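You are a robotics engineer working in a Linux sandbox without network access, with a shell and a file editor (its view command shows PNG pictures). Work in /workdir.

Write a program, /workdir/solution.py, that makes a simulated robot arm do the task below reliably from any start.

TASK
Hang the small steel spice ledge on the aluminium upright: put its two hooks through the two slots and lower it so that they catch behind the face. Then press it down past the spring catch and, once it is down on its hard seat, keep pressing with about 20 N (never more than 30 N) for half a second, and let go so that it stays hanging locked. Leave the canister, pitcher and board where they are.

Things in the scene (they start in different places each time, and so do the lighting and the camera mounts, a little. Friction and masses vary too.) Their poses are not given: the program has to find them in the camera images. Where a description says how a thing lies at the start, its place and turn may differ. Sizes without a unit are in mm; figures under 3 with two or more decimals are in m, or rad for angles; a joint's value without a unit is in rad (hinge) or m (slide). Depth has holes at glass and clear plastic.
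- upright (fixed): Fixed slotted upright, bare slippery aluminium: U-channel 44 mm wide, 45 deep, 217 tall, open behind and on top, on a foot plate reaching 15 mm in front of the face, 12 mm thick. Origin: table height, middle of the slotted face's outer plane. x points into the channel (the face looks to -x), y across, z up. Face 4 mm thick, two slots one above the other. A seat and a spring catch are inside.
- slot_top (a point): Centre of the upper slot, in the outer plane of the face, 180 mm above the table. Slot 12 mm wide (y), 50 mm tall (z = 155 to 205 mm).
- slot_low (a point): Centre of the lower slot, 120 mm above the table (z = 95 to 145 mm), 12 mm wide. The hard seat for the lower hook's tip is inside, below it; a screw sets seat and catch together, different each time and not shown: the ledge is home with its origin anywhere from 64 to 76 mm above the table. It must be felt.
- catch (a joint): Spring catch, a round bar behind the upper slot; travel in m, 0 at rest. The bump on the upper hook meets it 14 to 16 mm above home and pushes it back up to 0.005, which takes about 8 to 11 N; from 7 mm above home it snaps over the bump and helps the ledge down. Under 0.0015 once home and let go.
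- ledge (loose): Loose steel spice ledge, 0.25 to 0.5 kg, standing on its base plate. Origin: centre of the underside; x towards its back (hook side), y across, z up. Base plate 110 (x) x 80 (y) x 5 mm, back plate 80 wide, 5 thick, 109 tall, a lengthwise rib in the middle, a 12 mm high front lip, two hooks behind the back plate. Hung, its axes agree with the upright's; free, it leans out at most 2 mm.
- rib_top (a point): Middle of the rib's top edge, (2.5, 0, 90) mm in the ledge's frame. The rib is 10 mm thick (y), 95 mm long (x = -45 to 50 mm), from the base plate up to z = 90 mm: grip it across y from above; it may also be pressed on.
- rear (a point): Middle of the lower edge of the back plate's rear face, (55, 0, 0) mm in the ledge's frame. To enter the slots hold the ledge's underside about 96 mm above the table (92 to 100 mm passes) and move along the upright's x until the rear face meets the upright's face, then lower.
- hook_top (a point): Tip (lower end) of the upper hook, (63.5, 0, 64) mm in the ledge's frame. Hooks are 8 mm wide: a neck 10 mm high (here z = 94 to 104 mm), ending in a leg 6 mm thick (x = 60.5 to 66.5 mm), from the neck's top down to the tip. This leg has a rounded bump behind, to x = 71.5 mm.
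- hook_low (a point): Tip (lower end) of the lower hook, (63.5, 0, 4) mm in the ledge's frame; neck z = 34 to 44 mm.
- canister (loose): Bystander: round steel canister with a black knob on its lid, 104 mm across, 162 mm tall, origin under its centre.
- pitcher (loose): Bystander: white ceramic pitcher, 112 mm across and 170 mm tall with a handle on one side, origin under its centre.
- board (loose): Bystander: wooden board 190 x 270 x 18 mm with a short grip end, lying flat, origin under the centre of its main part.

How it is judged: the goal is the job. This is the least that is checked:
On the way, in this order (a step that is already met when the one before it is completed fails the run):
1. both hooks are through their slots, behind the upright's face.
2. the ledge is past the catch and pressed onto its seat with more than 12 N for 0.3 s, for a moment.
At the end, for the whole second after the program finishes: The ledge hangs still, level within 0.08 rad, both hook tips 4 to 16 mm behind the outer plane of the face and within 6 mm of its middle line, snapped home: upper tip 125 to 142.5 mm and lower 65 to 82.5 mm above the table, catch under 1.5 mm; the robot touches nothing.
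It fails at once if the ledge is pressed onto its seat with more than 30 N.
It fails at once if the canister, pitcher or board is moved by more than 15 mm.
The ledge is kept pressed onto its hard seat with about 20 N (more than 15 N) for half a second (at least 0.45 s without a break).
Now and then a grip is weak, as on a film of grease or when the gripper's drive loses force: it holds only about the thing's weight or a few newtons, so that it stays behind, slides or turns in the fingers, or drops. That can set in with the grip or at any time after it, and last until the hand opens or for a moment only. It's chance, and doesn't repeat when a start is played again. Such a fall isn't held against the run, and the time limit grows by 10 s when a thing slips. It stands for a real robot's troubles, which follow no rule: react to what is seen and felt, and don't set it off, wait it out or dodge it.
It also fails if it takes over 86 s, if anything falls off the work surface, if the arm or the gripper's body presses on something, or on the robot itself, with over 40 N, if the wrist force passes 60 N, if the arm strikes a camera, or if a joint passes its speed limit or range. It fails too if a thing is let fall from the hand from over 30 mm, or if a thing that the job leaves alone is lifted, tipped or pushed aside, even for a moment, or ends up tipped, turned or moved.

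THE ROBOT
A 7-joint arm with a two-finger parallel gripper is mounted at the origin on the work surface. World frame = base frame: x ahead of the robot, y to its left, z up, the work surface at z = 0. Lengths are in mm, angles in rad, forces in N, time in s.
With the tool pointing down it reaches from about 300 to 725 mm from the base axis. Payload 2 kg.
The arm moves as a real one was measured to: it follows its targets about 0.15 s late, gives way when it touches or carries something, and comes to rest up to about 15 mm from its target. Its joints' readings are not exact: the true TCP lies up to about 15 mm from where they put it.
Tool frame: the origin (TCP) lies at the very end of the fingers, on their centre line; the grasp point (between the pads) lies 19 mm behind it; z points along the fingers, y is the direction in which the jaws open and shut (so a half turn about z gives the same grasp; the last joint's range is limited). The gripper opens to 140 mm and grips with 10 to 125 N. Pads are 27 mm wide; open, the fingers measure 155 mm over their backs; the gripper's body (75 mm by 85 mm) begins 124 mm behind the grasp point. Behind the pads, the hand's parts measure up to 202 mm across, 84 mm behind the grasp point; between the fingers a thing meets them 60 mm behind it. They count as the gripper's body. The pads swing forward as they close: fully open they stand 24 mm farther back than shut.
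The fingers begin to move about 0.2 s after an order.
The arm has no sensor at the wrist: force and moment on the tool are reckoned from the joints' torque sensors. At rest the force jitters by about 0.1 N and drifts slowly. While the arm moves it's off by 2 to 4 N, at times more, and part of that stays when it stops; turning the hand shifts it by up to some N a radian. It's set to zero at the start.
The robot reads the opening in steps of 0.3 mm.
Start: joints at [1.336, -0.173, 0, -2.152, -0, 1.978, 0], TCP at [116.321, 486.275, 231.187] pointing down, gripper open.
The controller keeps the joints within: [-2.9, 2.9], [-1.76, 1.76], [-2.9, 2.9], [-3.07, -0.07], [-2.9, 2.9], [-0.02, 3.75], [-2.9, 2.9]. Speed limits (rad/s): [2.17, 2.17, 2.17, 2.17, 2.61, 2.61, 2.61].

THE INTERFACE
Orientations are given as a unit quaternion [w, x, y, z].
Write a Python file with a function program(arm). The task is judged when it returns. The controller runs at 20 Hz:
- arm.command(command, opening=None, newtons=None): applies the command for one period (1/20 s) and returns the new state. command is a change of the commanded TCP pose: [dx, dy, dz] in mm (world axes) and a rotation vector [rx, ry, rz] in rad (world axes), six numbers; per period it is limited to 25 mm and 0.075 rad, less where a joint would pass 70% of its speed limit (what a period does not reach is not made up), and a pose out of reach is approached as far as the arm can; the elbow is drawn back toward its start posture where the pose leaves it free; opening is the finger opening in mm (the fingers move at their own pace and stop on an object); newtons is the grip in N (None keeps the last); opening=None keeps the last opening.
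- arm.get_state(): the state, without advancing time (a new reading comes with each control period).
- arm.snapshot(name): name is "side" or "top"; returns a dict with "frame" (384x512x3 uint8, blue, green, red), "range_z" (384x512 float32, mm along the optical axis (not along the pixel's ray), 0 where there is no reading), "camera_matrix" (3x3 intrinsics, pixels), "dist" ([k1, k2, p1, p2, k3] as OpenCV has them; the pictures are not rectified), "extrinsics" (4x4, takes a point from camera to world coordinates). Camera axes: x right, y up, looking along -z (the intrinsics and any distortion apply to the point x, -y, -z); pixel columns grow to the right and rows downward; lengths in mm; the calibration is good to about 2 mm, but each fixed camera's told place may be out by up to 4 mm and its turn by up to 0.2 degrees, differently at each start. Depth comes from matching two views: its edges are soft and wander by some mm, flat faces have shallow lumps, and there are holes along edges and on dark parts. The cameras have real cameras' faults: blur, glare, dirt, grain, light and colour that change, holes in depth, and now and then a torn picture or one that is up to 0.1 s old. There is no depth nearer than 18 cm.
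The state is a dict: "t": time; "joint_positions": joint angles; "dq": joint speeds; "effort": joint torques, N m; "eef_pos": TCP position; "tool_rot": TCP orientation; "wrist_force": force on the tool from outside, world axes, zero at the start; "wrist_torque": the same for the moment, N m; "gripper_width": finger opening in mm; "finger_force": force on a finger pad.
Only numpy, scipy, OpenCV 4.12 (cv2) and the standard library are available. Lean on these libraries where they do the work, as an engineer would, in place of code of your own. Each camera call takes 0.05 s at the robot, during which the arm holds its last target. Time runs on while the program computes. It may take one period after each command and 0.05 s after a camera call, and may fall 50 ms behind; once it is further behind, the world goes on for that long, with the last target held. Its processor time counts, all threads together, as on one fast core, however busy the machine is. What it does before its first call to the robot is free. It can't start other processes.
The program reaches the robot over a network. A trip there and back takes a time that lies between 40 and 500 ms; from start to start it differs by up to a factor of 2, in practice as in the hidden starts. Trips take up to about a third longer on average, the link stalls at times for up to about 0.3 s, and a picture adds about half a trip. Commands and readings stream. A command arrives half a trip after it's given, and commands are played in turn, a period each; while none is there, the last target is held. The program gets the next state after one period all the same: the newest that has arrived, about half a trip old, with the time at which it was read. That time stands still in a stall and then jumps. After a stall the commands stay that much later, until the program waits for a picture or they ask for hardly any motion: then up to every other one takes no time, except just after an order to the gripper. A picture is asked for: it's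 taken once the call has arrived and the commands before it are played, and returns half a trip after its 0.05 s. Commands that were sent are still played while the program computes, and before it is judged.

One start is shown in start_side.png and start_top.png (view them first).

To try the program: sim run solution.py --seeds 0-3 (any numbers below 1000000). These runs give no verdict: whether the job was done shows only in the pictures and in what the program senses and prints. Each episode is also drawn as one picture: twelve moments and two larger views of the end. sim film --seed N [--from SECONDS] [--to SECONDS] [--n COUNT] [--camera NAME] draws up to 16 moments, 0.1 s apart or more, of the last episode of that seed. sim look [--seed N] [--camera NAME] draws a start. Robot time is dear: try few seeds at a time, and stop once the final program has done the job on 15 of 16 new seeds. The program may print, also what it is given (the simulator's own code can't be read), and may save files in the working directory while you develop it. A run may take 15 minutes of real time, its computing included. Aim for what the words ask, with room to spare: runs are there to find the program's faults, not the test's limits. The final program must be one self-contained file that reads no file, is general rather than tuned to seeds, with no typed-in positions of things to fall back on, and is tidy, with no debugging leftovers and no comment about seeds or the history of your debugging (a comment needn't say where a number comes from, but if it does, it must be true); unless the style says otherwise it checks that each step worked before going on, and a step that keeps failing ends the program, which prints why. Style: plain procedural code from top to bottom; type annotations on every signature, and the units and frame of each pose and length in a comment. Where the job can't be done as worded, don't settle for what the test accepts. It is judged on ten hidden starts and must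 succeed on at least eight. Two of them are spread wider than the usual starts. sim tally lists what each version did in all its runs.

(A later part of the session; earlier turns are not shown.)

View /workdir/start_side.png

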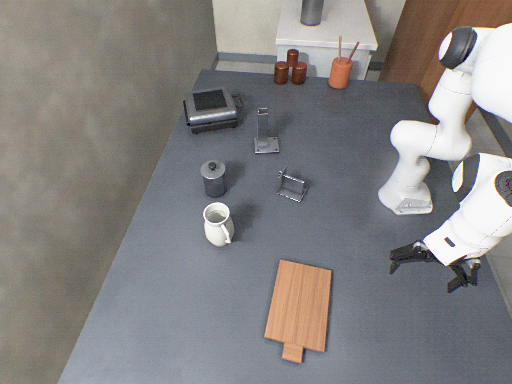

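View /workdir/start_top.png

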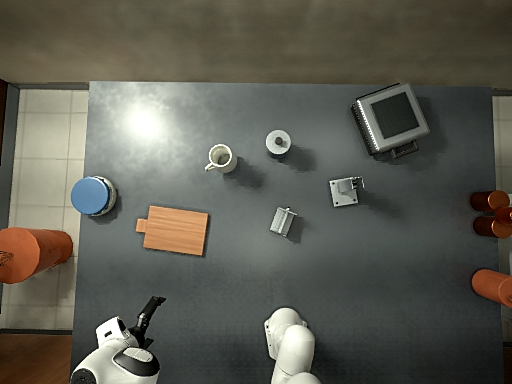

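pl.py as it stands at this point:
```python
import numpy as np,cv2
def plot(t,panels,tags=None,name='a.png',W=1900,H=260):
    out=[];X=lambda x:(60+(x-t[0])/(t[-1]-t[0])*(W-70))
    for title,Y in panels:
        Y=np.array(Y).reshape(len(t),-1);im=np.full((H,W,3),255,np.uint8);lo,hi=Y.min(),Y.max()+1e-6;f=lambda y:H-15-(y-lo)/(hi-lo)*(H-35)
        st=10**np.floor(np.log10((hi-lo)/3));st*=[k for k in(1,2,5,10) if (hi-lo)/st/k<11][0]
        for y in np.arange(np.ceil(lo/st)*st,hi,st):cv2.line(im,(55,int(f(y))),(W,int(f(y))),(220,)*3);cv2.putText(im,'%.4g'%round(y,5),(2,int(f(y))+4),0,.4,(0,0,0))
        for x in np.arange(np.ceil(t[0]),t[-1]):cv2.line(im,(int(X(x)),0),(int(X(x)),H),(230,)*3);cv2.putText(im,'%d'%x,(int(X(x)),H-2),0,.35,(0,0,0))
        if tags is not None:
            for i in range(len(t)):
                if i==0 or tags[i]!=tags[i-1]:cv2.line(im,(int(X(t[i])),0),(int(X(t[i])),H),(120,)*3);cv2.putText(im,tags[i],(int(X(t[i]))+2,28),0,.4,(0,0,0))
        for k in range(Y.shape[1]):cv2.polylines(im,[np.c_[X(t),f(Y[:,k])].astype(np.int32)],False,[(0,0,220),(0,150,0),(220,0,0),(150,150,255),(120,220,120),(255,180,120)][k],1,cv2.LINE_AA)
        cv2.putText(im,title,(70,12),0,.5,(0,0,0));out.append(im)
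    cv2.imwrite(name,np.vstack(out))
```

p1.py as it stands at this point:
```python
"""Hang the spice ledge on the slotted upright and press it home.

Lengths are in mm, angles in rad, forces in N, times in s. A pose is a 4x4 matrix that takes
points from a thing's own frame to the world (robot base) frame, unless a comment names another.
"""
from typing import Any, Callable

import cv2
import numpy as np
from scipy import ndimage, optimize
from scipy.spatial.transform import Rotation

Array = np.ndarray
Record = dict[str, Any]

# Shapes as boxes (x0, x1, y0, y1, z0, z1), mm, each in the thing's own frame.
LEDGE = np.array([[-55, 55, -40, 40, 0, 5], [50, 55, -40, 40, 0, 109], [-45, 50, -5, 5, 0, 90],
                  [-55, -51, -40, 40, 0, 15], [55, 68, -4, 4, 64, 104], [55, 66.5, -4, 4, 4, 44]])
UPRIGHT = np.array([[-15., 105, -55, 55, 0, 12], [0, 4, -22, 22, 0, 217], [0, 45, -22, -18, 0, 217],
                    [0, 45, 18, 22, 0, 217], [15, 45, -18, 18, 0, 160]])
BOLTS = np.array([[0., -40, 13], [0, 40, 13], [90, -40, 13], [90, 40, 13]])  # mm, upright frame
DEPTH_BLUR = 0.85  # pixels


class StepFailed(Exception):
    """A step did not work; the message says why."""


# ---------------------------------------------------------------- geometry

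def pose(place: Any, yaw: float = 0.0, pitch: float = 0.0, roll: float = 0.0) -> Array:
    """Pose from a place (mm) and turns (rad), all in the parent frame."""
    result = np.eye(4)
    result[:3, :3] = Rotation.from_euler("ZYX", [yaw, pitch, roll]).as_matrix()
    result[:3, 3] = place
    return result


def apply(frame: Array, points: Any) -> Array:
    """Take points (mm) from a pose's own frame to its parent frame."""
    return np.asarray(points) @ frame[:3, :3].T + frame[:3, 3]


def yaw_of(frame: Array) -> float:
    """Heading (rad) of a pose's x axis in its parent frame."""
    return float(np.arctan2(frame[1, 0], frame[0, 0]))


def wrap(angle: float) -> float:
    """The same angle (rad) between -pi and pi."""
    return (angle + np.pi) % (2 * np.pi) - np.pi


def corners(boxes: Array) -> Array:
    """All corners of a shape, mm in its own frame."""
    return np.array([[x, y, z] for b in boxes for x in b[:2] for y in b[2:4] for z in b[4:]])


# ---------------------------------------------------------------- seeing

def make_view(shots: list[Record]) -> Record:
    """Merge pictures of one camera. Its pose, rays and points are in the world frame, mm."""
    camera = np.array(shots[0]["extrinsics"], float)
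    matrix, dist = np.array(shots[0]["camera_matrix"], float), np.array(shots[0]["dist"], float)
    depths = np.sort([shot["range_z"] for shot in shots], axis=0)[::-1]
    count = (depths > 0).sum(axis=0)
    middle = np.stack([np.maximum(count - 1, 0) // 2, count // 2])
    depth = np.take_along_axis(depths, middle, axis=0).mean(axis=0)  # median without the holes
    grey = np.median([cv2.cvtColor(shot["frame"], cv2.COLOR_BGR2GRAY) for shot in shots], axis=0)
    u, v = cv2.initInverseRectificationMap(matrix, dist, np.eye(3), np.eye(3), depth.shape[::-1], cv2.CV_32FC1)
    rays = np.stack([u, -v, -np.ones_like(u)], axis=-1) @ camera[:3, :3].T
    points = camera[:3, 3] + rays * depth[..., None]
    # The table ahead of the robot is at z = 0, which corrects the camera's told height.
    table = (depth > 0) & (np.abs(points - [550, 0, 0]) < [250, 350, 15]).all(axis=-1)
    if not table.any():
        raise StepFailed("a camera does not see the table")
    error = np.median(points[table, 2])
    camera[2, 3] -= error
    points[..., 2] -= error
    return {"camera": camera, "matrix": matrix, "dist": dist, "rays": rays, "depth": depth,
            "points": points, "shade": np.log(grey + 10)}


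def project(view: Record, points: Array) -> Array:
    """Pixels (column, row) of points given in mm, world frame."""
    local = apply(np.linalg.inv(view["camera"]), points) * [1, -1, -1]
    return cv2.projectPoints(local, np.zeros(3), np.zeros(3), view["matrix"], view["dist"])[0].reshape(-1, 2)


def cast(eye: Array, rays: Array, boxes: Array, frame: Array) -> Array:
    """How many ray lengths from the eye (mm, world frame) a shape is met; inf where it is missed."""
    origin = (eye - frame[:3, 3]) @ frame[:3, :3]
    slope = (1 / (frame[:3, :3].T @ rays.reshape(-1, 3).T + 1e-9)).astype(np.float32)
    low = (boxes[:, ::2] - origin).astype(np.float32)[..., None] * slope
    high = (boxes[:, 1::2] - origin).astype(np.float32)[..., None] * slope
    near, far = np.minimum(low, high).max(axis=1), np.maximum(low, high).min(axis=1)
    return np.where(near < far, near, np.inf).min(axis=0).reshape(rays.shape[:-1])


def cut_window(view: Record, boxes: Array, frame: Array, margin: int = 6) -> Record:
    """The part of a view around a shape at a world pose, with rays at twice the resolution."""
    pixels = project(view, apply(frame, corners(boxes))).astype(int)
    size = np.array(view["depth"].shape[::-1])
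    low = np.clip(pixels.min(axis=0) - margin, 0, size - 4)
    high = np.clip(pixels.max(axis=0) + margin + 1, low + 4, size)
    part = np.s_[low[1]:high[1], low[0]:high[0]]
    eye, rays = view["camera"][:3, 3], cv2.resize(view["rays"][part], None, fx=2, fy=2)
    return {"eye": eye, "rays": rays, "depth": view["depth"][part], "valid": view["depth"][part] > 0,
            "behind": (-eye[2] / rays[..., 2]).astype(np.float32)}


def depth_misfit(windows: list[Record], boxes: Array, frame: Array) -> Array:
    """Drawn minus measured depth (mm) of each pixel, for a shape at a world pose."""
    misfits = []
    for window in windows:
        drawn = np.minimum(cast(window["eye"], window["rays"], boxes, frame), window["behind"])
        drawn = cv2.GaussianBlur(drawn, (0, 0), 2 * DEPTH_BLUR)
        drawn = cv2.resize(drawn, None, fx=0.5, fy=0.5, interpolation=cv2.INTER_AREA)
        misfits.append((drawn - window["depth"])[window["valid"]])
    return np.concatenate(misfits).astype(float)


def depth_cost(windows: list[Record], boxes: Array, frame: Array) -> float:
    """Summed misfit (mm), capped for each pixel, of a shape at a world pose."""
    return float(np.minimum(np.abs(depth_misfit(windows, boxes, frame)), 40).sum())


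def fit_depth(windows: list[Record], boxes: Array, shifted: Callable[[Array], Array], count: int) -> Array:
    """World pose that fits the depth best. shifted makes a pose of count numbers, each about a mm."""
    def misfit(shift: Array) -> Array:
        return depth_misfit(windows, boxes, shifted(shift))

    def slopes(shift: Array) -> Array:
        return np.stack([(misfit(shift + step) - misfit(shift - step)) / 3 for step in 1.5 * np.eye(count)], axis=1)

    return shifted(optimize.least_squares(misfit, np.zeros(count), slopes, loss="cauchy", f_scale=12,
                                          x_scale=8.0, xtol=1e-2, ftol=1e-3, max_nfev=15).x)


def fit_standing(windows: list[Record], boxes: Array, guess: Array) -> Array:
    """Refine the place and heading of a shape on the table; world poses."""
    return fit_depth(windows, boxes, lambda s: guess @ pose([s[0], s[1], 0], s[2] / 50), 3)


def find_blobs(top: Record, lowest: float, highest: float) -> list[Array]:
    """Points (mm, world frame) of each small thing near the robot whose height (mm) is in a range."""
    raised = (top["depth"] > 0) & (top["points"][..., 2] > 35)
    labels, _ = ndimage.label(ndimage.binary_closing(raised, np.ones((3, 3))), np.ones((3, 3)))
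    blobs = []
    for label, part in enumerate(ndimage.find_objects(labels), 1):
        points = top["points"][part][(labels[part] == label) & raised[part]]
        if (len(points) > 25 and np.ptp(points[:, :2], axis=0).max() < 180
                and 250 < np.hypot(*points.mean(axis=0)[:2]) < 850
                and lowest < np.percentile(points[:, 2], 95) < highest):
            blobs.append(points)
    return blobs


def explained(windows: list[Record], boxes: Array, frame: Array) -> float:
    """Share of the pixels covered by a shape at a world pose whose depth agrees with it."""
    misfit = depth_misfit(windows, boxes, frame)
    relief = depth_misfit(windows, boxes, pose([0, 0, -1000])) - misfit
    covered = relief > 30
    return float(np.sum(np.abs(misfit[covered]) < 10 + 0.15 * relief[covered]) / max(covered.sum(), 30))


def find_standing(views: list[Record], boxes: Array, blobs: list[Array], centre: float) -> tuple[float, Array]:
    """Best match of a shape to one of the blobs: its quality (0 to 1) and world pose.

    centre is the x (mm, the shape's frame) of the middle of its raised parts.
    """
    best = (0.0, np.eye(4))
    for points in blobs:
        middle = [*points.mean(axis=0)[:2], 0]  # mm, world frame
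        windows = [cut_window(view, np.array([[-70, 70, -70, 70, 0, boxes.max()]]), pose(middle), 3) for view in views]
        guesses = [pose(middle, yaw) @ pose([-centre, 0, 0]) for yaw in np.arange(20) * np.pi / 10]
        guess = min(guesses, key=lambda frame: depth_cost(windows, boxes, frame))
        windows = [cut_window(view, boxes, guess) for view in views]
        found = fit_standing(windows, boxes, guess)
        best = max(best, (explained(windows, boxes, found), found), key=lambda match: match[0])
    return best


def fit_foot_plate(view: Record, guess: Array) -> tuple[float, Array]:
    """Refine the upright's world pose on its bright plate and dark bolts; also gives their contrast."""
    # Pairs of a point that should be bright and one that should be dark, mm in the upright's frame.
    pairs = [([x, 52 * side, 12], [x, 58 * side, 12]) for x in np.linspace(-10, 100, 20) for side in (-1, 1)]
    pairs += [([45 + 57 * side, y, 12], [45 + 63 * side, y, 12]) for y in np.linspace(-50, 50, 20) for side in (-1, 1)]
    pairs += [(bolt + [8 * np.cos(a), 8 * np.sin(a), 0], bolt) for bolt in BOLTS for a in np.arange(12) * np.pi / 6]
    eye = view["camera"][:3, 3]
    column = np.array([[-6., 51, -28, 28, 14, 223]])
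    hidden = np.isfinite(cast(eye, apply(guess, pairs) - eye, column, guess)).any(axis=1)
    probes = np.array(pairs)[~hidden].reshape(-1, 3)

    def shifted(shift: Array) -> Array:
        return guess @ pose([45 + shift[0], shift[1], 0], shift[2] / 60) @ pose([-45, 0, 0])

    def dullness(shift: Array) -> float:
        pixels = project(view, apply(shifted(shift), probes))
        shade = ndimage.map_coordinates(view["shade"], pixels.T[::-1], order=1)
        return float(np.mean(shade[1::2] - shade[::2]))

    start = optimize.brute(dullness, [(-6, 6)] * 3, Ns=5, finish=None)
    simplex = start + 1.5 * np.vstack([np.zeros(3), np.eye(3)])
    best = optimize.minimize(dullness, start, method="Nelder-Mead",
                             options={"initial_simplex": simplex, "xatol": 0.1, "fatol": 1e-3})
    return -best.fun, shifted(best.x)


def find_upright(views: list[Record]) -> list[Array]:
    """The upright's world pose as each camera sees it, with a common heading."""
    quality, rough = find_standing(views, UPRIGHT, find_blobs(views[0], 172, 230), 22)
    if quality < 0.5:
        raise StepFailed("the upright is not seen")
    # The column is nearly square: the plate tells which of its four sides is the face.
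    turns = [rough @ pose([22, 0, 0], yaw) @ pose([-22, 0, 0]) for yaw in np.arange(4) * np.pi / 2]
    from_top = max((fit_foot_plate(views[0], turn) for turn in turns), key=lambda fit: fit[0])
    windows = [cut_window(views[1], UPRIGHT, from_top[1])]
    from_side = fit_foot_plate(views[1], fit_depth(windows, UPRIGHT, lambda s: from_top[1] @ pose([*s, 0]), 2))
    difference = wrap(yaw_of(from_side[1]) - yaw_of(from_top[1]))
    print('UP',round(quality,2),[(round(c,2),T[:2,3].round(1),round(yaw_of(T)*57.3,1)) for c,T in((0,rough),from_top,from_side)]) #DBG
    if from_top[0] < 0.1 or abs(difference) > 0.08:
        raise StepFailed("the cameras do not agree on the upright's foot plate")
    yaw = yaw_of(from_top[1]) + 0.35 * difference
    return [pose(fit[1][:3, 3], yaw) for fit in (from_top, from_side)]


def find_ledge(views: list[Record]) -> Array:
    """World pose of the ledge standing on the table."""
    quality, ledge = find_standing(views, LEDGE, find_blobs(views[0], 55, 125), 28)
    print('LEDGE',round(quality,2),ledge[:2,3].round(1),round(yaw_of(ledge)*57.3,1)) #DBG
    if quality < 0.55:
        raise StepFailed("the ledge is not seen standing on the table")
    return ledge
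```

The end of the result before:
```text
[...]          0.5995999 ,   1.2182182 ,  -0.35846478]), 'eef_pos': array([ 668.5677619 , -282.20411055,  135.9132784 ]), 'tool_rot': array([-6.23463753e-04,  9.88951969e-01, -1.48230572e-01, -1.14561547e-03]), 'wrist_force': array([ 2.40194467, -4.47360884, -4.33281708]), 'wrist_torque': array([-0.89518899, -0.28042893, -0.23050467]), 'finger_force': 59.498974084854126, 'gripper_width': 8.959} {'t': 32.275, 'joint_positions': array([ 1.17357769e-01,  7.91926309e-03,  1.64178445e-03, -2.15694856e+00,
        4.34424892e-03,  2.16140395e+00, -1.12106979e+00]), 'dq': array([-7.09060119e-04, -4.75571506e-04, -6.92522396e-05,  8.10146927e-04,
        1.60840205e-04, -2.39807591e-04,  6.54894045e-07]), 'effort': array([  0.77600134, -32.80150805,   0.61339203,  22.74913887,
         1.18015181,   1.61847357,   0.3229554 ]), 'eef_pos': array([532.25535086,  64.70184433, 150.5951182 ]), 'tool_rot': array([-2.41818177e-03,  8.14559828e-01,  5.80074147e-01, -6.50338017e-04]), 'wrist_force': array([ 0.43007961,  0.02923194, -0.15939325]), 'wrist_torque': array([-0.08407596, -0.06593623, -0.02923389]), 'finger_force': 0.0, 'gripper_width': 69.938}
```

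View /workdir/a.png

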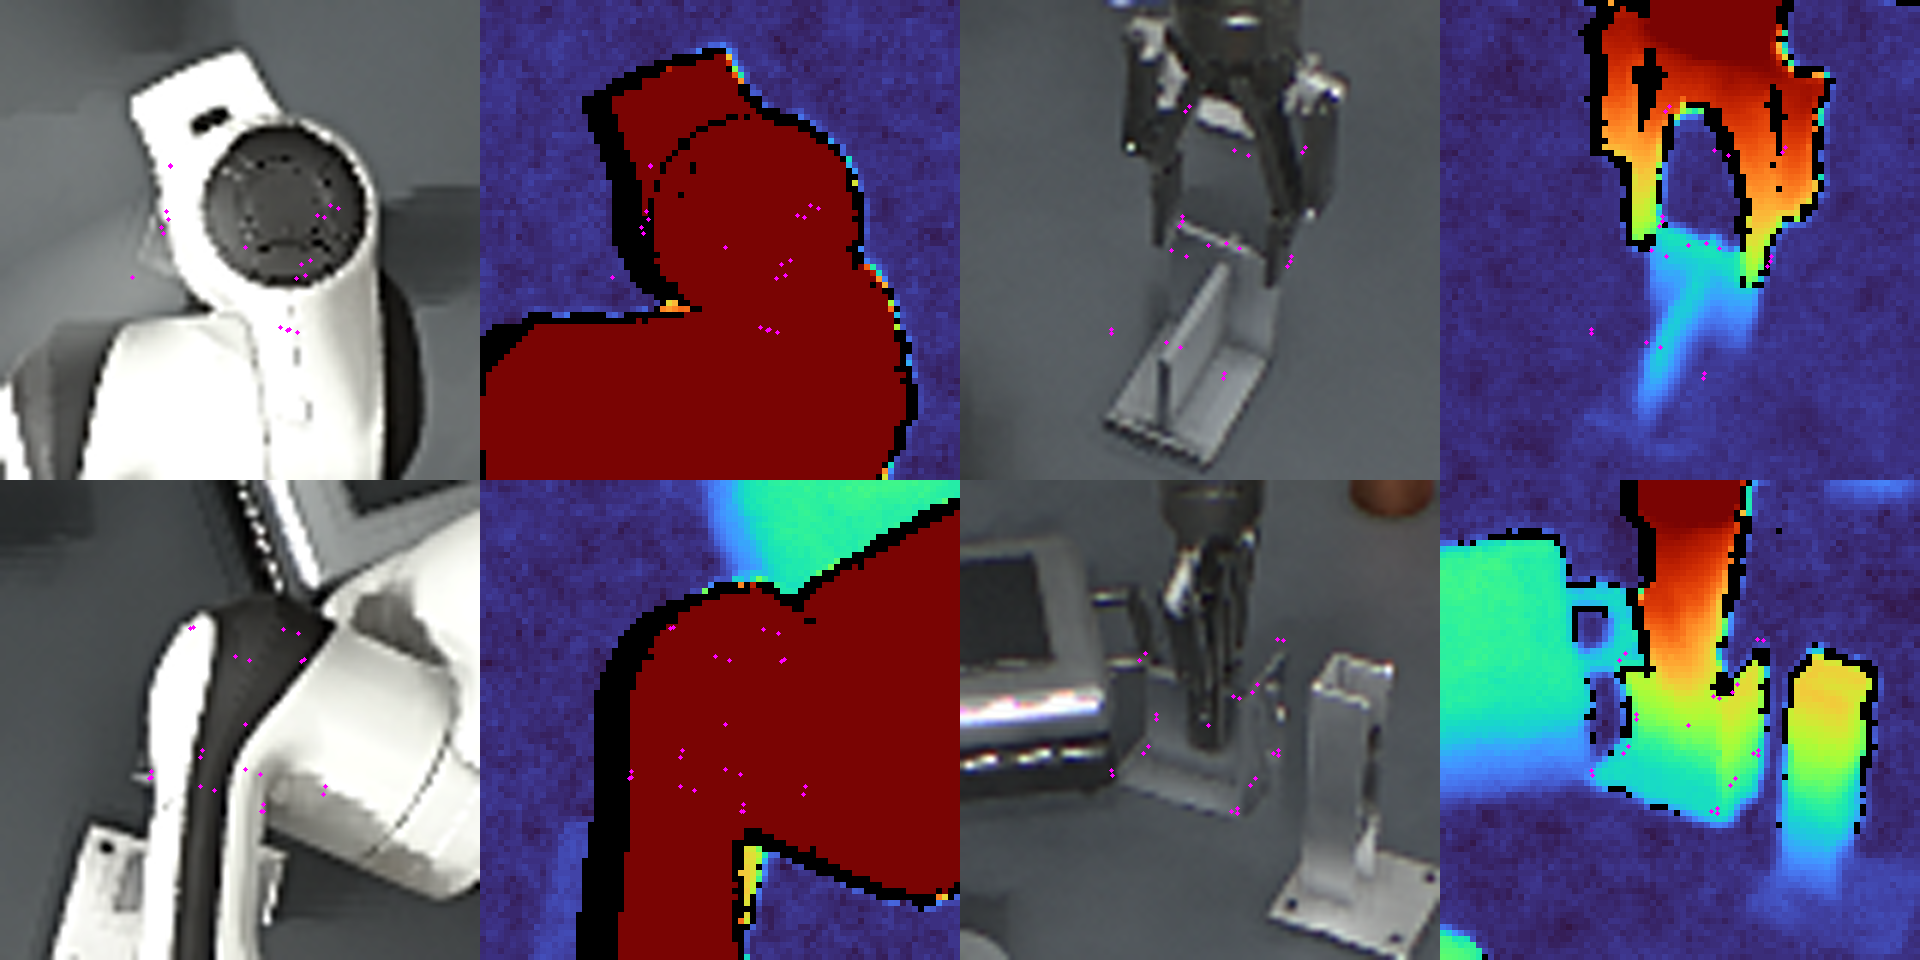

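```bash
cd /workdir; python3 - <<'E'
import numpy as np
q=[-0.37092795,0.61613519,-0.0399693,-1.31042536,0.0252796,1.92354792,-0.11479002]
T=np.eye(4)
for (a,d,al),t in zip([(0,333,0),(0,0,-1),(0,316,1),(82.5,0,1),(-82.5,384,-1),(0,0,1),(88,107,1)],q):
    al*=np.pi/2;c,s,ca,sa=np.cos(t),np.sin(t),np.cos(al),np.sin(al)
    T=T@np.array([[c,-s,0,a],[s*ca,c*ca,-sa,-d*sa],[s*sa,c*sa,ca,d*ca],[0,0,0,1]])
print(T[:3,3],T[2,3]-135.9)
s=open('p1.py').read()
s=s.replace('''DEPTH_BLUR = 0.85  # pixels
''','''HAND = np.array([[-22., 22, -24, 24, -70, 8], [-30, 30, -75, 75, -150, -55]])  # mm, tool frame, with room
DEPTH_BLUR = 0.85  # pixels

PERIOD = 0.05  # s
SERVO_GAIN = 0.1  # share of a pose error that is corrected in a period
WRIST_TO_TCP = 245.0  # mm along the tool's z, from the point that moments are read about
EASY_REACH = 760.0  # mm from the base axis; beyond it the hand leans outward
LAST_JOINT_RANGE = 2.75  # rad, either way
TRAVEL_Z = 265.0  # mm, world frame: TCP height at which the empty hand clears everything
MAP_CORNER = np.array([0.0, -800.0])  # mm, world frame: first cell of the clearance maps
MAP_CELL = 4.0  # mm

GRASP_PLACE = np.array([14.0, 0.0, 48.0])  # mm, ledge frame: TCP on the rib, over the centre of mass
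OPENING = 60.0  # mm
GRIP = 100.0  # N
STAGE_X = -106.0  # mm, upright frame: ledge origin while it waits in front of the face
FLUSH_X = -55.0  # mm, upright frame: ledge origin with its rear face on the upright's face
ENTRY_Z = 96.0  # mm, upright frame: ledge origin when the hooks pass the slots
HOME_Z = (64.0, 76.0)  # mm, upright frame: range of the ledge origin on the seat
SEAT_FORCE = 20.5  # N
SEAT_TIME = 0.7  # s
''').replace('''    """A step did not work; the message says why."""
''','''    """A step did not work; the message says why."""
''')
s=s.replace('''def find_upright(views: list[Record]) -> list[Array]:
    """The upright's world pose as each camera sees it, with a common heading."""''','''def find_upright(views: list[Record]) -> Array:
    """The upright's world pose: heading from both cameras, place from the side one, which guides the ledge."""''')
s=s.replace('''    yaw = yaw_of(from_top[1]) + 0.35 * difference
    return [pose(fit[1][:3, 3], yaw) for fit in (from_top, from_side)]''','''    return pose(from_side[1][:3, 3], yaw_of(from_top[1]) + 0.35 * difference)''')
s=s.replace('''def corners(''','''def offset(goal: Array, start: Array) -> Array:
    """Shift (mm) and rotation vector (rad) from one pose to another, in their parent's axes."""
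    return np.r_[goal[:3, 3] - start[:3, 3], Rotation.from_matrix(goal[:3, :3] @ start[:3, :3].T).as_rotvec()]


def corners(''')
s=s.replace("[(round(c,2),T[:2,3].round(1),","[(round(float(c),2),T[:2,3].round(1).tolist(),")
open('p1.py','w').write(s)
E
cat > p2.py <<'E'

def look(robot: Record, name: str, count: int = 3) -> Record:
    """A fresh view from one camera."""
    shots = [robot["arm"].snapshot(name) for _ in range(count)]
    robot["state"] = robot["arm"].get_state()
    SHOTS.append((name,shots,robot['state'],robot.get('hold'))) #DBG
    return make_view(shots)


def covered_by(view: Record, box: list[float], frame: Array) -> Array:
    """Mask of the pixels that look at a box (mm, own frame) at a world pose."""
    return np.isfinite(cast(view["camera"][:3, 3], view["rays"], np.array([box], float), frame))


def clearance_map(points: Array) -> Array:
    """Grid of the level distance (mm) to the nearest of some points (mm, world frame)."""
    edges = [MAP_CORNER[axis] + MAP_CELL * (np.arange(cells + 1) - 0.5) for axis, cells in enumerate((260, 400))]
    return MAP_CELL * ndimage.distance_transform_edt(np.histogram2d(*points[:, :2].T, edges)[0] == 0)


def survey(views: list[Record], upright: Array, ledge: Array) -> Record:
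    """What stays put, given the world poses of upright and ledge: obstacles and the side camera's backdrop."""
    top, side = views
    around_ledge = [-68, 84, -53, 53, 0, 120]  # mm, ledge frame
    known = covered_by(top, around_ledge, ledge) | covered_by(top, [-18, 63, -40, 40, 0, 230], upright)
    raised = (top["depth"] > 0) & (top["points"][..., 2] > 12) & ~known
    points = top["points"][ndimage.binary_opening(raised)]  # mm, world frame
    points = points[points[:, 2] < 240]
    column = apply(upright, np.mgrid[0:76:3, -22:23:4, 0:1].reshape(3, -1).T)  # with the middle of the plate
    plate = apply(upright, np.mgrid[-15:106:4, -55:56:5, 0:1].reshape(3, -1).T)
    table = -side["camera"][2, 3] / side["rays"][..., 2]
    backdrop = np.where((side["depth"] > 0) & ~covered_by(side, around_ledge, ledge), side["depth"], table)
    return {"upright": upright, "backdrop": backdrop.astype(np.float32),
            "air_room": clearance_map(np.vstack([points[points[:, 2] > 65], column])),
            "table_room": clearance_map(np.vstack([points, plate]))}


def see_ledge(robot: Record, scene: Record, guess: Array) -> Array:
    """World pose of the ledge off the table, near a guessed world pose, from the side camera."""
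    view = look(robot, "side")
    window = cut_window(view, LEDGE, guess, 10)
    backdrop = cut_window({**view, "depth": scene["backdrop"]}, LEDGE, guess, 10)["depth"]
    window["behind"] = cv2.resize(backdrop, None, fx=2, fy=2)
    seen_hand = np.isfinite(cast(window["eye"], window["rays"][::2, ::2], HAND, tool_pose(robot)))
    window["valid"] &= ~seen_hand

    def moved(start: Array, shift: Any) -> Array:
        return start @ pose(GRASP_PLACE + shift[:3], pitch=shift[3] / 50) @ pose(-GRASP_PLACE)

    starts = [moved(guess, [x, 0, z, tilt]) for x in (-12, 0, 12) for z in (-24, -12, 0, 12) for tilt in (-24, -12, 0, 12, 24)]
    start = min(starts, key=lambda frame: depth_cost([window], LEDGE, frame))
    ledge = fit_depth([window], LEDGE, lambda shift: moved(start, shift), 4)
    print('  see t=%.1f'%robot['state']['t'],round(explained([window], LEDGE, ledge),2),*[FM(offset(np.linalg.inv(scene['upright'])@T,np.eye(4))) for T in(guess,ledge)]) #DBG
    if explained([window], LEDGE, ledge) < 0.6:
        raise StepFailed("the ledge is not seen where it should be")
    return ledge


# ---------------------------------------------------------------- moving

def tool_pose(robot: Record) -> Array:
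    """World pose of the TCP as the joints give it."""
    result = pose(robot["state"]["eef_pos"])
    result[:3, :3] = Rotation.from_quat(np.roll(robot["state"]["tool_rot"], -1)).as_matrix()
    return result


def hand_down(place: Any, heading: float) -> Array:
    """World pose of the tool pointing down at a place (mm, world frame); far out it leans to keep the elbow bent."""
    result = pose(place, heading, roll=np.pi)
    radius = np.hypot(place[0], place[1])  # mm
    lean = max(radius - EASY_REACH + 0.4 * max(place[2] - 150, 0), 0) / 330  # rad
    result[:3, :3] = Rotation.from_rotvec(lean / radius * np.array([place[1], -place[0], 0])).as_matrix() @ result[:3, :3]
    return result


def waypoint(robot: Record) -> Array:
    """TCP place (mm, world frame) and heading (rad), the heading unwrapped as the last joint has it."""
    joints = robot["state"]["joint_positions"]
    rough = joints[0] + joints[2] - joints[6]
    return np.r_[robot["state"]["eef_pos"], rough + wrap(yaw_of(tool_pose(robot)) - rough)]


def step(robot: Record, change: Array, opening: float | None = None) -> None:
    """Change the commanded TCP pose (mm and rad, world axes) for a period; note whether the reading is new."""
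    before = robot["state"]["t"]
    robot["state"] = robot["arm"].command(change, opening, None if opening is None else GRIP)
    robot["fresh"] = robot["state"]["t"] > before
    LOGIT(robot,change) #DBG


def pause(robot: Record, seconds: float) -> None:
    """Hold the commanded pose."""
    for _ in range(round(seconds / PERIOD)):
        step(robot, np.zeros(6))


def holding(robot: Record) -> bool:
    """Whether the fingers are shut on something as thick as the rib."""
    return 6 < robot["state"]["gripper_width"] < 14


def follow(robot: Record, path: Array, speed: float, guard: float = 20.0) -> bool:
    """Move smoothly along waypoints (see waypoint) at a mean speed (mm/s).

    Gives False, having stopped, if the force changes by more than guard (N) or a held ledge is lost.
    """
    lengths = np.r_[0, np.cumsum(np.linalg.norm(np.diff(path, axis=0) * [1, 1, 1, speed / 0.85], axis=1) + 1e-6)]
    share = np.linspace(0, 1, int(max(lengths[-1] / speed, 0.6) / PERIOD) + 2)
    along = lengths[-1] * share ** 2 * (3 - 2 * share)
    points = np.stack([np.interp(along, lengths, column) for column in path.T], axis=1)
    force, loaded = robot["state"]["wrist_force"], holding(robot)
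    for start, goal in zip(points, points[1:]):
        step(robot, offset(hand_down(goal[:3], goal[3]), hand_down(start[:3], start[3])))
        if np.linalg.norm(robot["state"]["wrist_force"] - force) > guard or (loaded and not holding(robot)):
            return False
    pause(robot, 0.3)
    return True


def move(robot: Record, goal: Any, speed: float, guard: float = 20.0) -> bool:
    """Move straight to a waypoint (mm and rad, world frame); see follow."""
    return follow(robot, np.array([waypoint(robot), goal]), speed, guard)


def rise(robot: Record, height: float, speed: float) -> bool:
    """Move the TCP straight up to a height (mm, world frame); see follow."""
    here = waypoint(robot)
    return move(robot, [*here[:2], height, here[3]], speed)


def settle(robot: Record, goal: Array, tolerance: float) -> None:
    """Work against the joints' friction until the TCP reads a world pose, within a tolerance (mm)."""
    for _ in range(40):
        error = offset(goal, tool_pose(robot))
        if np.linalg.norm(error[:3]) < tolerance and np.linalg.norm(error[3:]) < tolerance / 250:
            return
        step(robot, SERVO_GAIN * robot["fresh"] * np.clip(error, -12, 12))
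    if np.linalg.norm(offset(goal, tool_pose(robot))[:3]) > 8:
        raise StepFailed("the arm does not reach its goal")


def set_fingers(robot: Record, opening: float) -> None:
    """Move the fingers gently to an opening (mm) and wait for them."""
    for width in np.linspace(robot["state"]["gripper_width"], opening, 14)[1:]:
        step(robot, np.zeros(6), width)
    pause(robot, 0.55)


def room_along(room: Array, path: Array, flip: float) -> Array:
    """Least clearance (mm) of the held ledge's outline at each waypoint (mm and rad, world frame)."""
    outline = np.array([x + 1j * y for x in np.linspace(-55, 55, 5) for y in (-40, 0, 40)] + [72]) - GRASP_PLACE[0]
    places = (path[..., 0] + 1j * path[..., 1])[..., None] + np.exp(1j * (path[..., 3] + flip))[..., None] * outline
    cells = [(places.real - MAP_CORNER[0]) / MAP_CELL, (places.imag - MAP_CORNER[1]) / MAP_CELL]
    return ndimage.map_coordinates(room, cells, order=1).min(axis=-1)


def plan_carry(scene: Record, start: Array, goal: Array, flip: float) -> Array:
    """A short curve between two waypoints (mm and rad, world frame) that keeps the held ledge clear."""
    share = np.linspace(0, 1, 36)[:, None]
    bends = np.hstack([3 * share * (1 - share) ** 2, 3 * share ** 2 * (1 - share)])

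    def curves(pulls: Array) -> Array:
        return start + share * (goal - start) + bends @ np.insert(pulls.T.reshape(-1, 2, 3), 2, 0, axis=2)

    def cost(pulls: Array) -> Array:
        paths = curves(pulls)
        radius = np.hypot(paths[..., 0], paths[..., 1])
        twist = np.abs(np.arctan2(paths[..., 1], paths[..., 0]) - paths[..., 3])
        excess = [42 - room_along(scene["air_room"], paths, flip), radius - EASY_REACH - 30, 340 - radius,
                  200 * (twist - LAST_JOINT_RANGE)]
        length = np.linalg.norm(np.diff(paths, axis=1) * [1, 1, 1, 150], axis=2).sum(axis=1)
        return length + 0.3 * (np.maximum(excess, 0) ** 2).sum(axis=(0, 2))

    best = optimize.differential_evolution(cost, [(-400, 400), (-400, 400), (-1.5, 1.5)] * 2, popsize=8, maxiter=40,
                                           x0=np.zeros(6), seed=0, polish=False, vectorized=True, updating="deferred")
    path = curves(best.x)[0]
    room = room_along(scene["air_room"], path, flip)
    print('  plan',best.x.round(1),room.min().round(1),'r',np.hypot(*goal[:2]).round()) #DBG
    if room.min() < min(15, room[0] - 3):
        raise StepFailed("there is no free way to carry the ledge")
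    return path


# ---------------------------------------------------------------- feeling

def tare(robot: Record) -> None:
    """Take the present force and moment (N and N m, world axes) as those of no contact."""
    readings = []
    for _ in range(5):
        pause(robot, PERIOD)
        readings.append(np.r_[robot["state"]["wrist_force"], robot["state"]["wrist_torque"]])
    robot["tare"] = np.mean(readings, axis=0)


def feel(robot: Record, scene: Record) -> tuple[Array, Array, Array]:
    """The held ledge in the upright's frame.

    Gives its place and rotation vector (mm, rad), the contact force on it (N) and that
    force's moment (N mm) about the middle of its rear face.
    """
    if not holding(robot):
        raise StepFailed("the ledge has left the fingers")
    tool, axes = tool_pose(robot), scene["upright"][:3, :3]
    ledge = tool @ robot["hold"]  # world pose
    force = robot["state"]["wrist_force"] - robot["tare"][:3]
    lever = apply(tool, [0, 0, -WRIST_TO_TCP]) - apply(ledge, [55, 0, 55])  # mm, world axes
    moment = 1000 * (robot["state"]["wrist_torque"] - robot["tare"][3:]) + np.cross(lever, force)
    return offset(np.linalg.inv(scene["upright"]) @ ledge, np.eye(4)), force @ axes, moment @ axes


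def nudge(robot: Record, scene: Record, change: Array) -> None:
    """Command a small change (mm and rad, the upright's axes); none while the link stalls."""
    step(robot, robot["fresh"] * (change.reshape(2, 3) @ scene["upright"][:3, :3].T).ravel())


def measure_hold(robot: Record, scene: Record) -> Array:
    """Renew the ledge's pose in the tool frame by camera; gives its change (mm and rad, ledge frame)."""
    seen = see_ledge(robot, scene, tool_pose(robot) @ robot["hold"])  # world pose
    before, robot["hold"] = robot["hold"], np.linalg.inv(tool_pose(robot)) @ seen
    return offset(np.linalg.inv(before) @ robot["hold"], np.eye(4))


# ---------------------------------------------------------------- the steps of the job

def choose_grasp(ledge: Array, upright: Array) -> tuple[Array, Array, float]:
    """Waypoints (mm and rad, world frame) of the grasp and of the wait before the face, from world poses.

    Also gives the flip, the turn (0 or pi rad) from the tool's heading to the ledge's, that suits the last joint.
    """
    frames = [ledge, upright @ pose([STAGE_X, 0, ENTRY_Z])]
    places = np.array([apply(frame, GRASP_PLACE) for frame in frames])
    bearings = np.arctan2(places[:, 1], places[:, 0])
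    twists = {flip: wrap(np.array([yaw_of(frame) for frame in frames]) - flip - bearings) for flip in (0.0, np.pi)}
    flip = min(twists, key=lambda option: np.max(np.abs(twists[option]) + [0, 0.4]))
    # A grasp that is turned a little short is squared by the fingers as they shut.
    headings = bearings + np.clip(twists[flip], -LAST_JOINT_RANGE, LAST_JOINT_RANGE)
    return np.r_[places[0], headings[0]], np.r_[places[1], headings[1]], flip


def pick_up(robot: Record, grasp: Array) -> None:
    """Grip the rib at a waypoint (mm and rad, world frame) and lift the ledge to the height of entry."""
    step(robot, np.zeros(6), OPENING)
    here = waypoint(robot)
    above = np.r_[grasp[:2], TRAVEL_Z, grasp[3]]
    climb = np.r_[0.85 * here[:2] + 0.15 * above[:2], TRAVEL_Z, 0.85 * here[3] + 0.15 * above[3]]
    near = grasp + [0, 0, 85, 0]
    if not (follow(robot, np.array([here, climb, above]), 270) and move(robot, near, 160, 12)):
        raise StepFailed("the hand met something on its way to the ledge")
    settle(robot, hand_down(near[:3], near[3]), 4)
    if not follow(robot, np.array([near, grasp]), 70, 8):
        raise StepFailed("the fingers met something beside the rib")
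    settle(robot, hand_down(grasp[:3], grasp[3]), 2)
    set_fingers(robot, 0)
    if not holding(robot):
        raise StepFailed("the fingers did not shut on the rib")
    here = waypoint(robot)
    standing = pose([*here[:2], 0], here[3] + robot["flip"]) @ pose([-GRASP_PLACE[0], 0, 0])  # world pose
    robot["hold"] = np.linalg.inv(tool_pose(robot)) @ standing
    if not rise(robot, here[2] + ENTRY_Z + 6, 90):
        raise StepFailed("the ledge did not come up with the hand")


def carry(robot: Record, scene: Record, stage: Array) -> None:
    """Bring the ledge to a waypoint (mm and rad, world frame) before the face and measure it there."""
    if not follow(robot, plan_carry(scene, waypoint(robot), stage, robot["flip"]), 140):
        raise StepFailed("the ledge was lost or met something on the way")
    settle(robot, hand_down(stage[:3], stage[3]), 3)
    pause(robot, 0.15)
    slip = measure_hold(robot, scene)
    if abs(slip[4]) > 0.1 or abs(slip[2]) > 15:
        raise StepFailed("the ledge has slipped in the fingers")


def enter_slots(robot: Record, scene: Record) -> None:
    """Push the hooks lightly against the face and slide them over it until they go through."""
    tare(robot)
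    aim = np.array([0.0, 0.0, ENTRY_Z, 0.0, 0.0, 0.0])  # mm and rad, upright frame
    sweep = np.array([0.35, 0.12])  # mm a period along the upright's y and z
    span = np.array([3.5, 2.5])  # mm to either side
    touched = False
    for _ in range(round(16 / PERIOD)):
        place, force, _ = feel(robot, scene)
        if place[0] > FLUSH_X - 5:
            return
        touched = touched or (force[0] < -3 and place[0] > FLUSH_X - 24)
        change = SERVO_GAIN * (aim - place)
        aligned = touched or np.abs(aim - place)[1:3].max() < 1.5 or place[0] < FLUSH_X - 30
        fastest = 1.3 if place[0] < FLUSH_X - 30 else 0.6  # mm a period
        change[0] = np.clip(0.1 * (6 + force[0]) * fastest / 0.6, -1, fastest * aligned)
        if touched and force[0] < -2.5 and robot["fresh"]:
            # Turn back at the end of the span, which then grows, or at a slot's wall.
            at_end = (aim[1:3] - [0, ENTRY_Z]) * np.sign(sweep) > span
            at_wall = force[1:3] * np.sign(sweep) < -5
            span = np.minimum(span + at_end * [2.5, 2.0], [13, 8])
            sweep = np.where(at_end | at_wall, -sweep, sweep)
            aim[1:3] = np.where(at_wall, place[1:3], aim[1:3]) + sweep
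            change[1:3] += sweep
        nudge(robot, scene, change)
    raise StepFailed("the hooks did not find the slots")


def comply(force: Array, moment: Array, push: float) -> Array:
    """Change (mm and rad, upright's axes) that keeps the rear face flat on the face with a push (N)."""
    return np.array([np.clip(0.08 * (push + force[0]), -0.7, 0.7), np.clip(0.04 * force[1], -0.3, 0.3), 0, 0,
                     np.clip(3e-6 * moment[1], -0.002, 0.002), np.clip(4e-6 * moment[2], -0.001, 0.001)])


def lay_flush(robot: Record, scene: Record) -> None:
    """Push the rear face flat on the upright's face, so that both legs are behind it, and check by camera."""
    flat = 0
    for _ in range(round(4 / PERIOD)):
        place, force, moment = feel(robot, scene)
        flat = flat + 1 if force[0] < -7 and abs(moment[1]) < -30 * force[0] else 0
        if flat >= 4 or place[0] > FLUSH_X + 8:
            break
        change = comply(force, moment, 10)
        change[2] = SERVO_GAIN * (ENTRY_Z - place[2]) + 0.05 * force[2]
        nudge(robot, scene, change)
    measure_hold(robot, scene)
    place = feel(robot, scene)[0]
    if abs(place[0] + 55 * place[4] - FLUSH_X) > 6 or abs(place[4]) > 0.08:
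        raise StepFailed("the ledge does not lie against the face")


def press_home(robot: Record, scene: Record) -> None:
    """Lower the ledge past the catch and press it on its seat until it has stood still under the full force."""
    heights: list[float] = []  # mm, upright frame, for as long as the force has been full
    for _ in range(round(16 / PERIOD)):
        place, force, moment = feel(robot, scene)
        if robot["fresh"]:
            heights = heights + [place[2]] if abs(force[2] - SEAT_FORCE) < 2.5 else []
        recent = heights[-round(SEAT_TIME / PERIOD):]
        if len(recent) < len(heights) and np.ptp(recent) < 0.6:
            print('  seat',FM(place),force.round(1),moment.round()) #DBG
            if place[2] > HOME_Z[1] + 6:
                raise StepFailed("the ledge jams above its seat")
            return
        change = comply(force, moment, 4)
        change[2] = np.clip(0.08 * (force[2] - SEAT_FORCE), -0.5, 1.0)
        nudge(robot, scene, change)
    raise StepFailed("the ledge did not come to rest on its seat")


def let_go(robot: Record, scene: Record) -> None:
    """Take the load off, open the hand, draw it away and check that the ledge hangs at home."""
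    for _ in range(round(2.5 / PERIOD)):
        _, force, moment = feel(robot, scene)
        if force[2] < 6:
            break
        change = comply(force, moment, 0)
        change[2] = min(0.1 * (force[2] - 2), 1.2)
        nudge(robot, scene, change)
    set_fingers(robot, OPENING)
    here = waypoint(robot)
    if not move(robot, [*(here[:2] - 20 * scene["upright"][:2, 0]), TRAVEL_Z - 20, here[3]], 100, 12):
        raise StepFailed("the hand did not come free of the ledge")
    seen = see_ledge(robot, scene, scene["upright"] @ pose([FLUSH_X, 0, np.mean(HOME_Z)]))  # world pose
    place = offset(np.linalg.inv(scene["upright"]) @ seen, pose([FLUSH_X, 0, np.mean(HOME_Z)]))
    if np.abs(place[:3]).max() > 10 or abs(place[4]) > 0.08:
        raise StepFailed("the ledge does not hang at home")


def program(arm: Any) -> None:
    robot: Record = {"arm": arm, "state": arm.get_state(), "fresh": True}
    try:
        views = [look(robot, "top"), look(robot, "side")]
        upright, ledge = find_upright(views), find_ledge(views)
        scene = survey(views, upright, ledge)
        SC.update(scene) #DBG
        grasp, stage, robot["flip"] = choose_grasp(ledge, upright)
        pick_up(robot, grasp)
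        carry(robot, scene, stage)
        enter_slots(robot, scene)
        lay_flush(robot, scene)
        press_home(robot, scene)
        let_go(robot, scene)
        print("Done")
    except StepFailed as e:
        print("FAIL", e)
E
cat > dbg.py <<'E'

import pickle,sys
LOG=[];SHOTS=[];SC={}
def FM(p): return '[%.1f %.1f %.1f | %.3f %.3f %.3f]'%tuple(p)
def LOGIT(robot,change):
    f=sys._getframe(2)
    while f.f_code.co_name in('pause','nudge','follow','move','rise'):f=f.f_back
    fe=None
    if 'tare' in robot and holding(robot):fe=feel(robot,SC)
    LOG.append((f.f_code.co_name,robot['state'],np.array(change),fe))
_p=program
def program(arm):
    try:_p(arm)
    finally:
        n='data/r%d.pkl'%int(SHOTS[0][1][0]['extrinsics'][0][3]*1000);print(n)
        pickle.dump(dict(LOG=LOG,SHOTS=SHOTS,SC=SC),open(n,'wb'))
E
cat > pv.py <<'E'
import pickle,sys,numpy as np
from pl import plot
d=pickle.load(open('data/r%s.pkl'%sys.argv[1],'rb'));G=[g for g in d['LOG'] if g[3] is not None]
if len(sys.argv)>2 and sys.argv[2]=='all':
    G=d['LOG'];t=np.array([g[1]['t'] for g in G]);S=lambda k:np.array([g[1][k] for g in G])
    plot(t,[('pos',S('eef_pos')),('F',S('wrist_force')),('M',S('wrist_torque')),('w',S('gripper_width').clip(0,20)),('ff',S('finger_force'))],[g[0][:6] for g in G],H=200,W=1600);sys.exit()
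t=np.array([g[1]['t'] for g in G]);P=np.array([g[3][0] for g in G]);C=np.cumsum([g[2][:3]@d['SC']['upright'][:3,:3] for g in G],0)+P[0,:3]
plot(t,[('pos',(np.c_[P[:,:3],C]-[-55,0,96]*2).clip(-65,20)),('rot',P[:,3:]),('F',[g[3][1] for g in G]),('M',[g[3][2] for g in G])],[g[0] for g in G],W=1400,H=230,name=sys.argv[2] if len(sys.argv)>2 else 'a.png')
E
cat p1.py p2.py dbg.py > t.py; sim run t.py --seeds 0-1; python3 pv.py 505727; python3 pv.py 490695 b.png
```

View /workdir/a.png

View /workdir/b.png

```text
[ 669.07526618 -282.58766033  379.77845107] 243.8784510740201
seed 0: ran (35.08 s, 0.68 s of it while the program computed)
  peaks (forces smoothed over 0.04 s; joint_speed as a share of its limit): {'wrist_N': 16.27, 'joint_speed': 0.3}
  printed:
    UP 0.85 [(0.0, [582.1, -257.3], 162.5), (1.59, [583.9, -255.8], 162.8), (0.59, [578.0, -256.5], 162.5)]
    LEDGE 0.8 [537.1  74.6] -109.0
      plan [-41.  -27.8  -0.2 132.6 -10.3   0.2] 32.3 r 724.0
      see t=16.8 0.87 [-105.8 0.7 93.8 | -0.005 -0.002 -0.001] [-96.7 -10.6 89.8 | -0.005 -0.020 -0.000]
      see t=23.1 0.92 [-58.0 2.3 98.6 | -0.000 0.015 0.010] [-56.1 0.8 99.3 | -0.000 -0.006 0.010]
      seat [-56.8 -0.7 71.6 | 0.003 -0.012 0.021] [-2.6 -0.4 19.3] [-38. -78. -31.]
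      see t=33.6 0.94 [-55.0 0.0 70.0 | 0.000 0.000 0.000] [-51.8 -0.0 71.6 | -0.000 -0.039 0.000]
    Done
    data/r505727.pkl
seed 1: ran (24.52 s, 0.57 s of it while the program computed)
  peaks (forces smoothed over 0.04 s; joint_speed as a share of its limit): {'wrist_N': 12.43, 'joint_speed': 0.26}
  printed:
    UP 0.81 [(0.0, [536.3, -86.7], -164.9), (1.45, [535.2, -85.2], -164.9), (0.53, [535.6, -92.6], -164.4)]
    LEDGE 0.79 [501.6  90.4] -142.2
      plan [-29.   19.2   0.   73.2  10.4   0. ] 33.4 r 628.0
      see t=14.2 0.91 [-104.9 0.0 95.6 | 0.005 -0.010 -0.002] [-106.6 -7.3 94.0 | 0.005 0.004 -0.002]
      see t=23.1 0.92 [-65.2 4.8 96.7 | 0.026 0.099 -0.011] [-63.9 6.5 99.6 | 0.026 0.038 -0.012]
    FAIL the ledge does not lie against the face
    data/r490695.pkl
seed 0 drawn, picture: /workdir/pics/film_11_0.png
seed 1 drawn, picture: /workdir/pics/film_11_1.png
2 run
```

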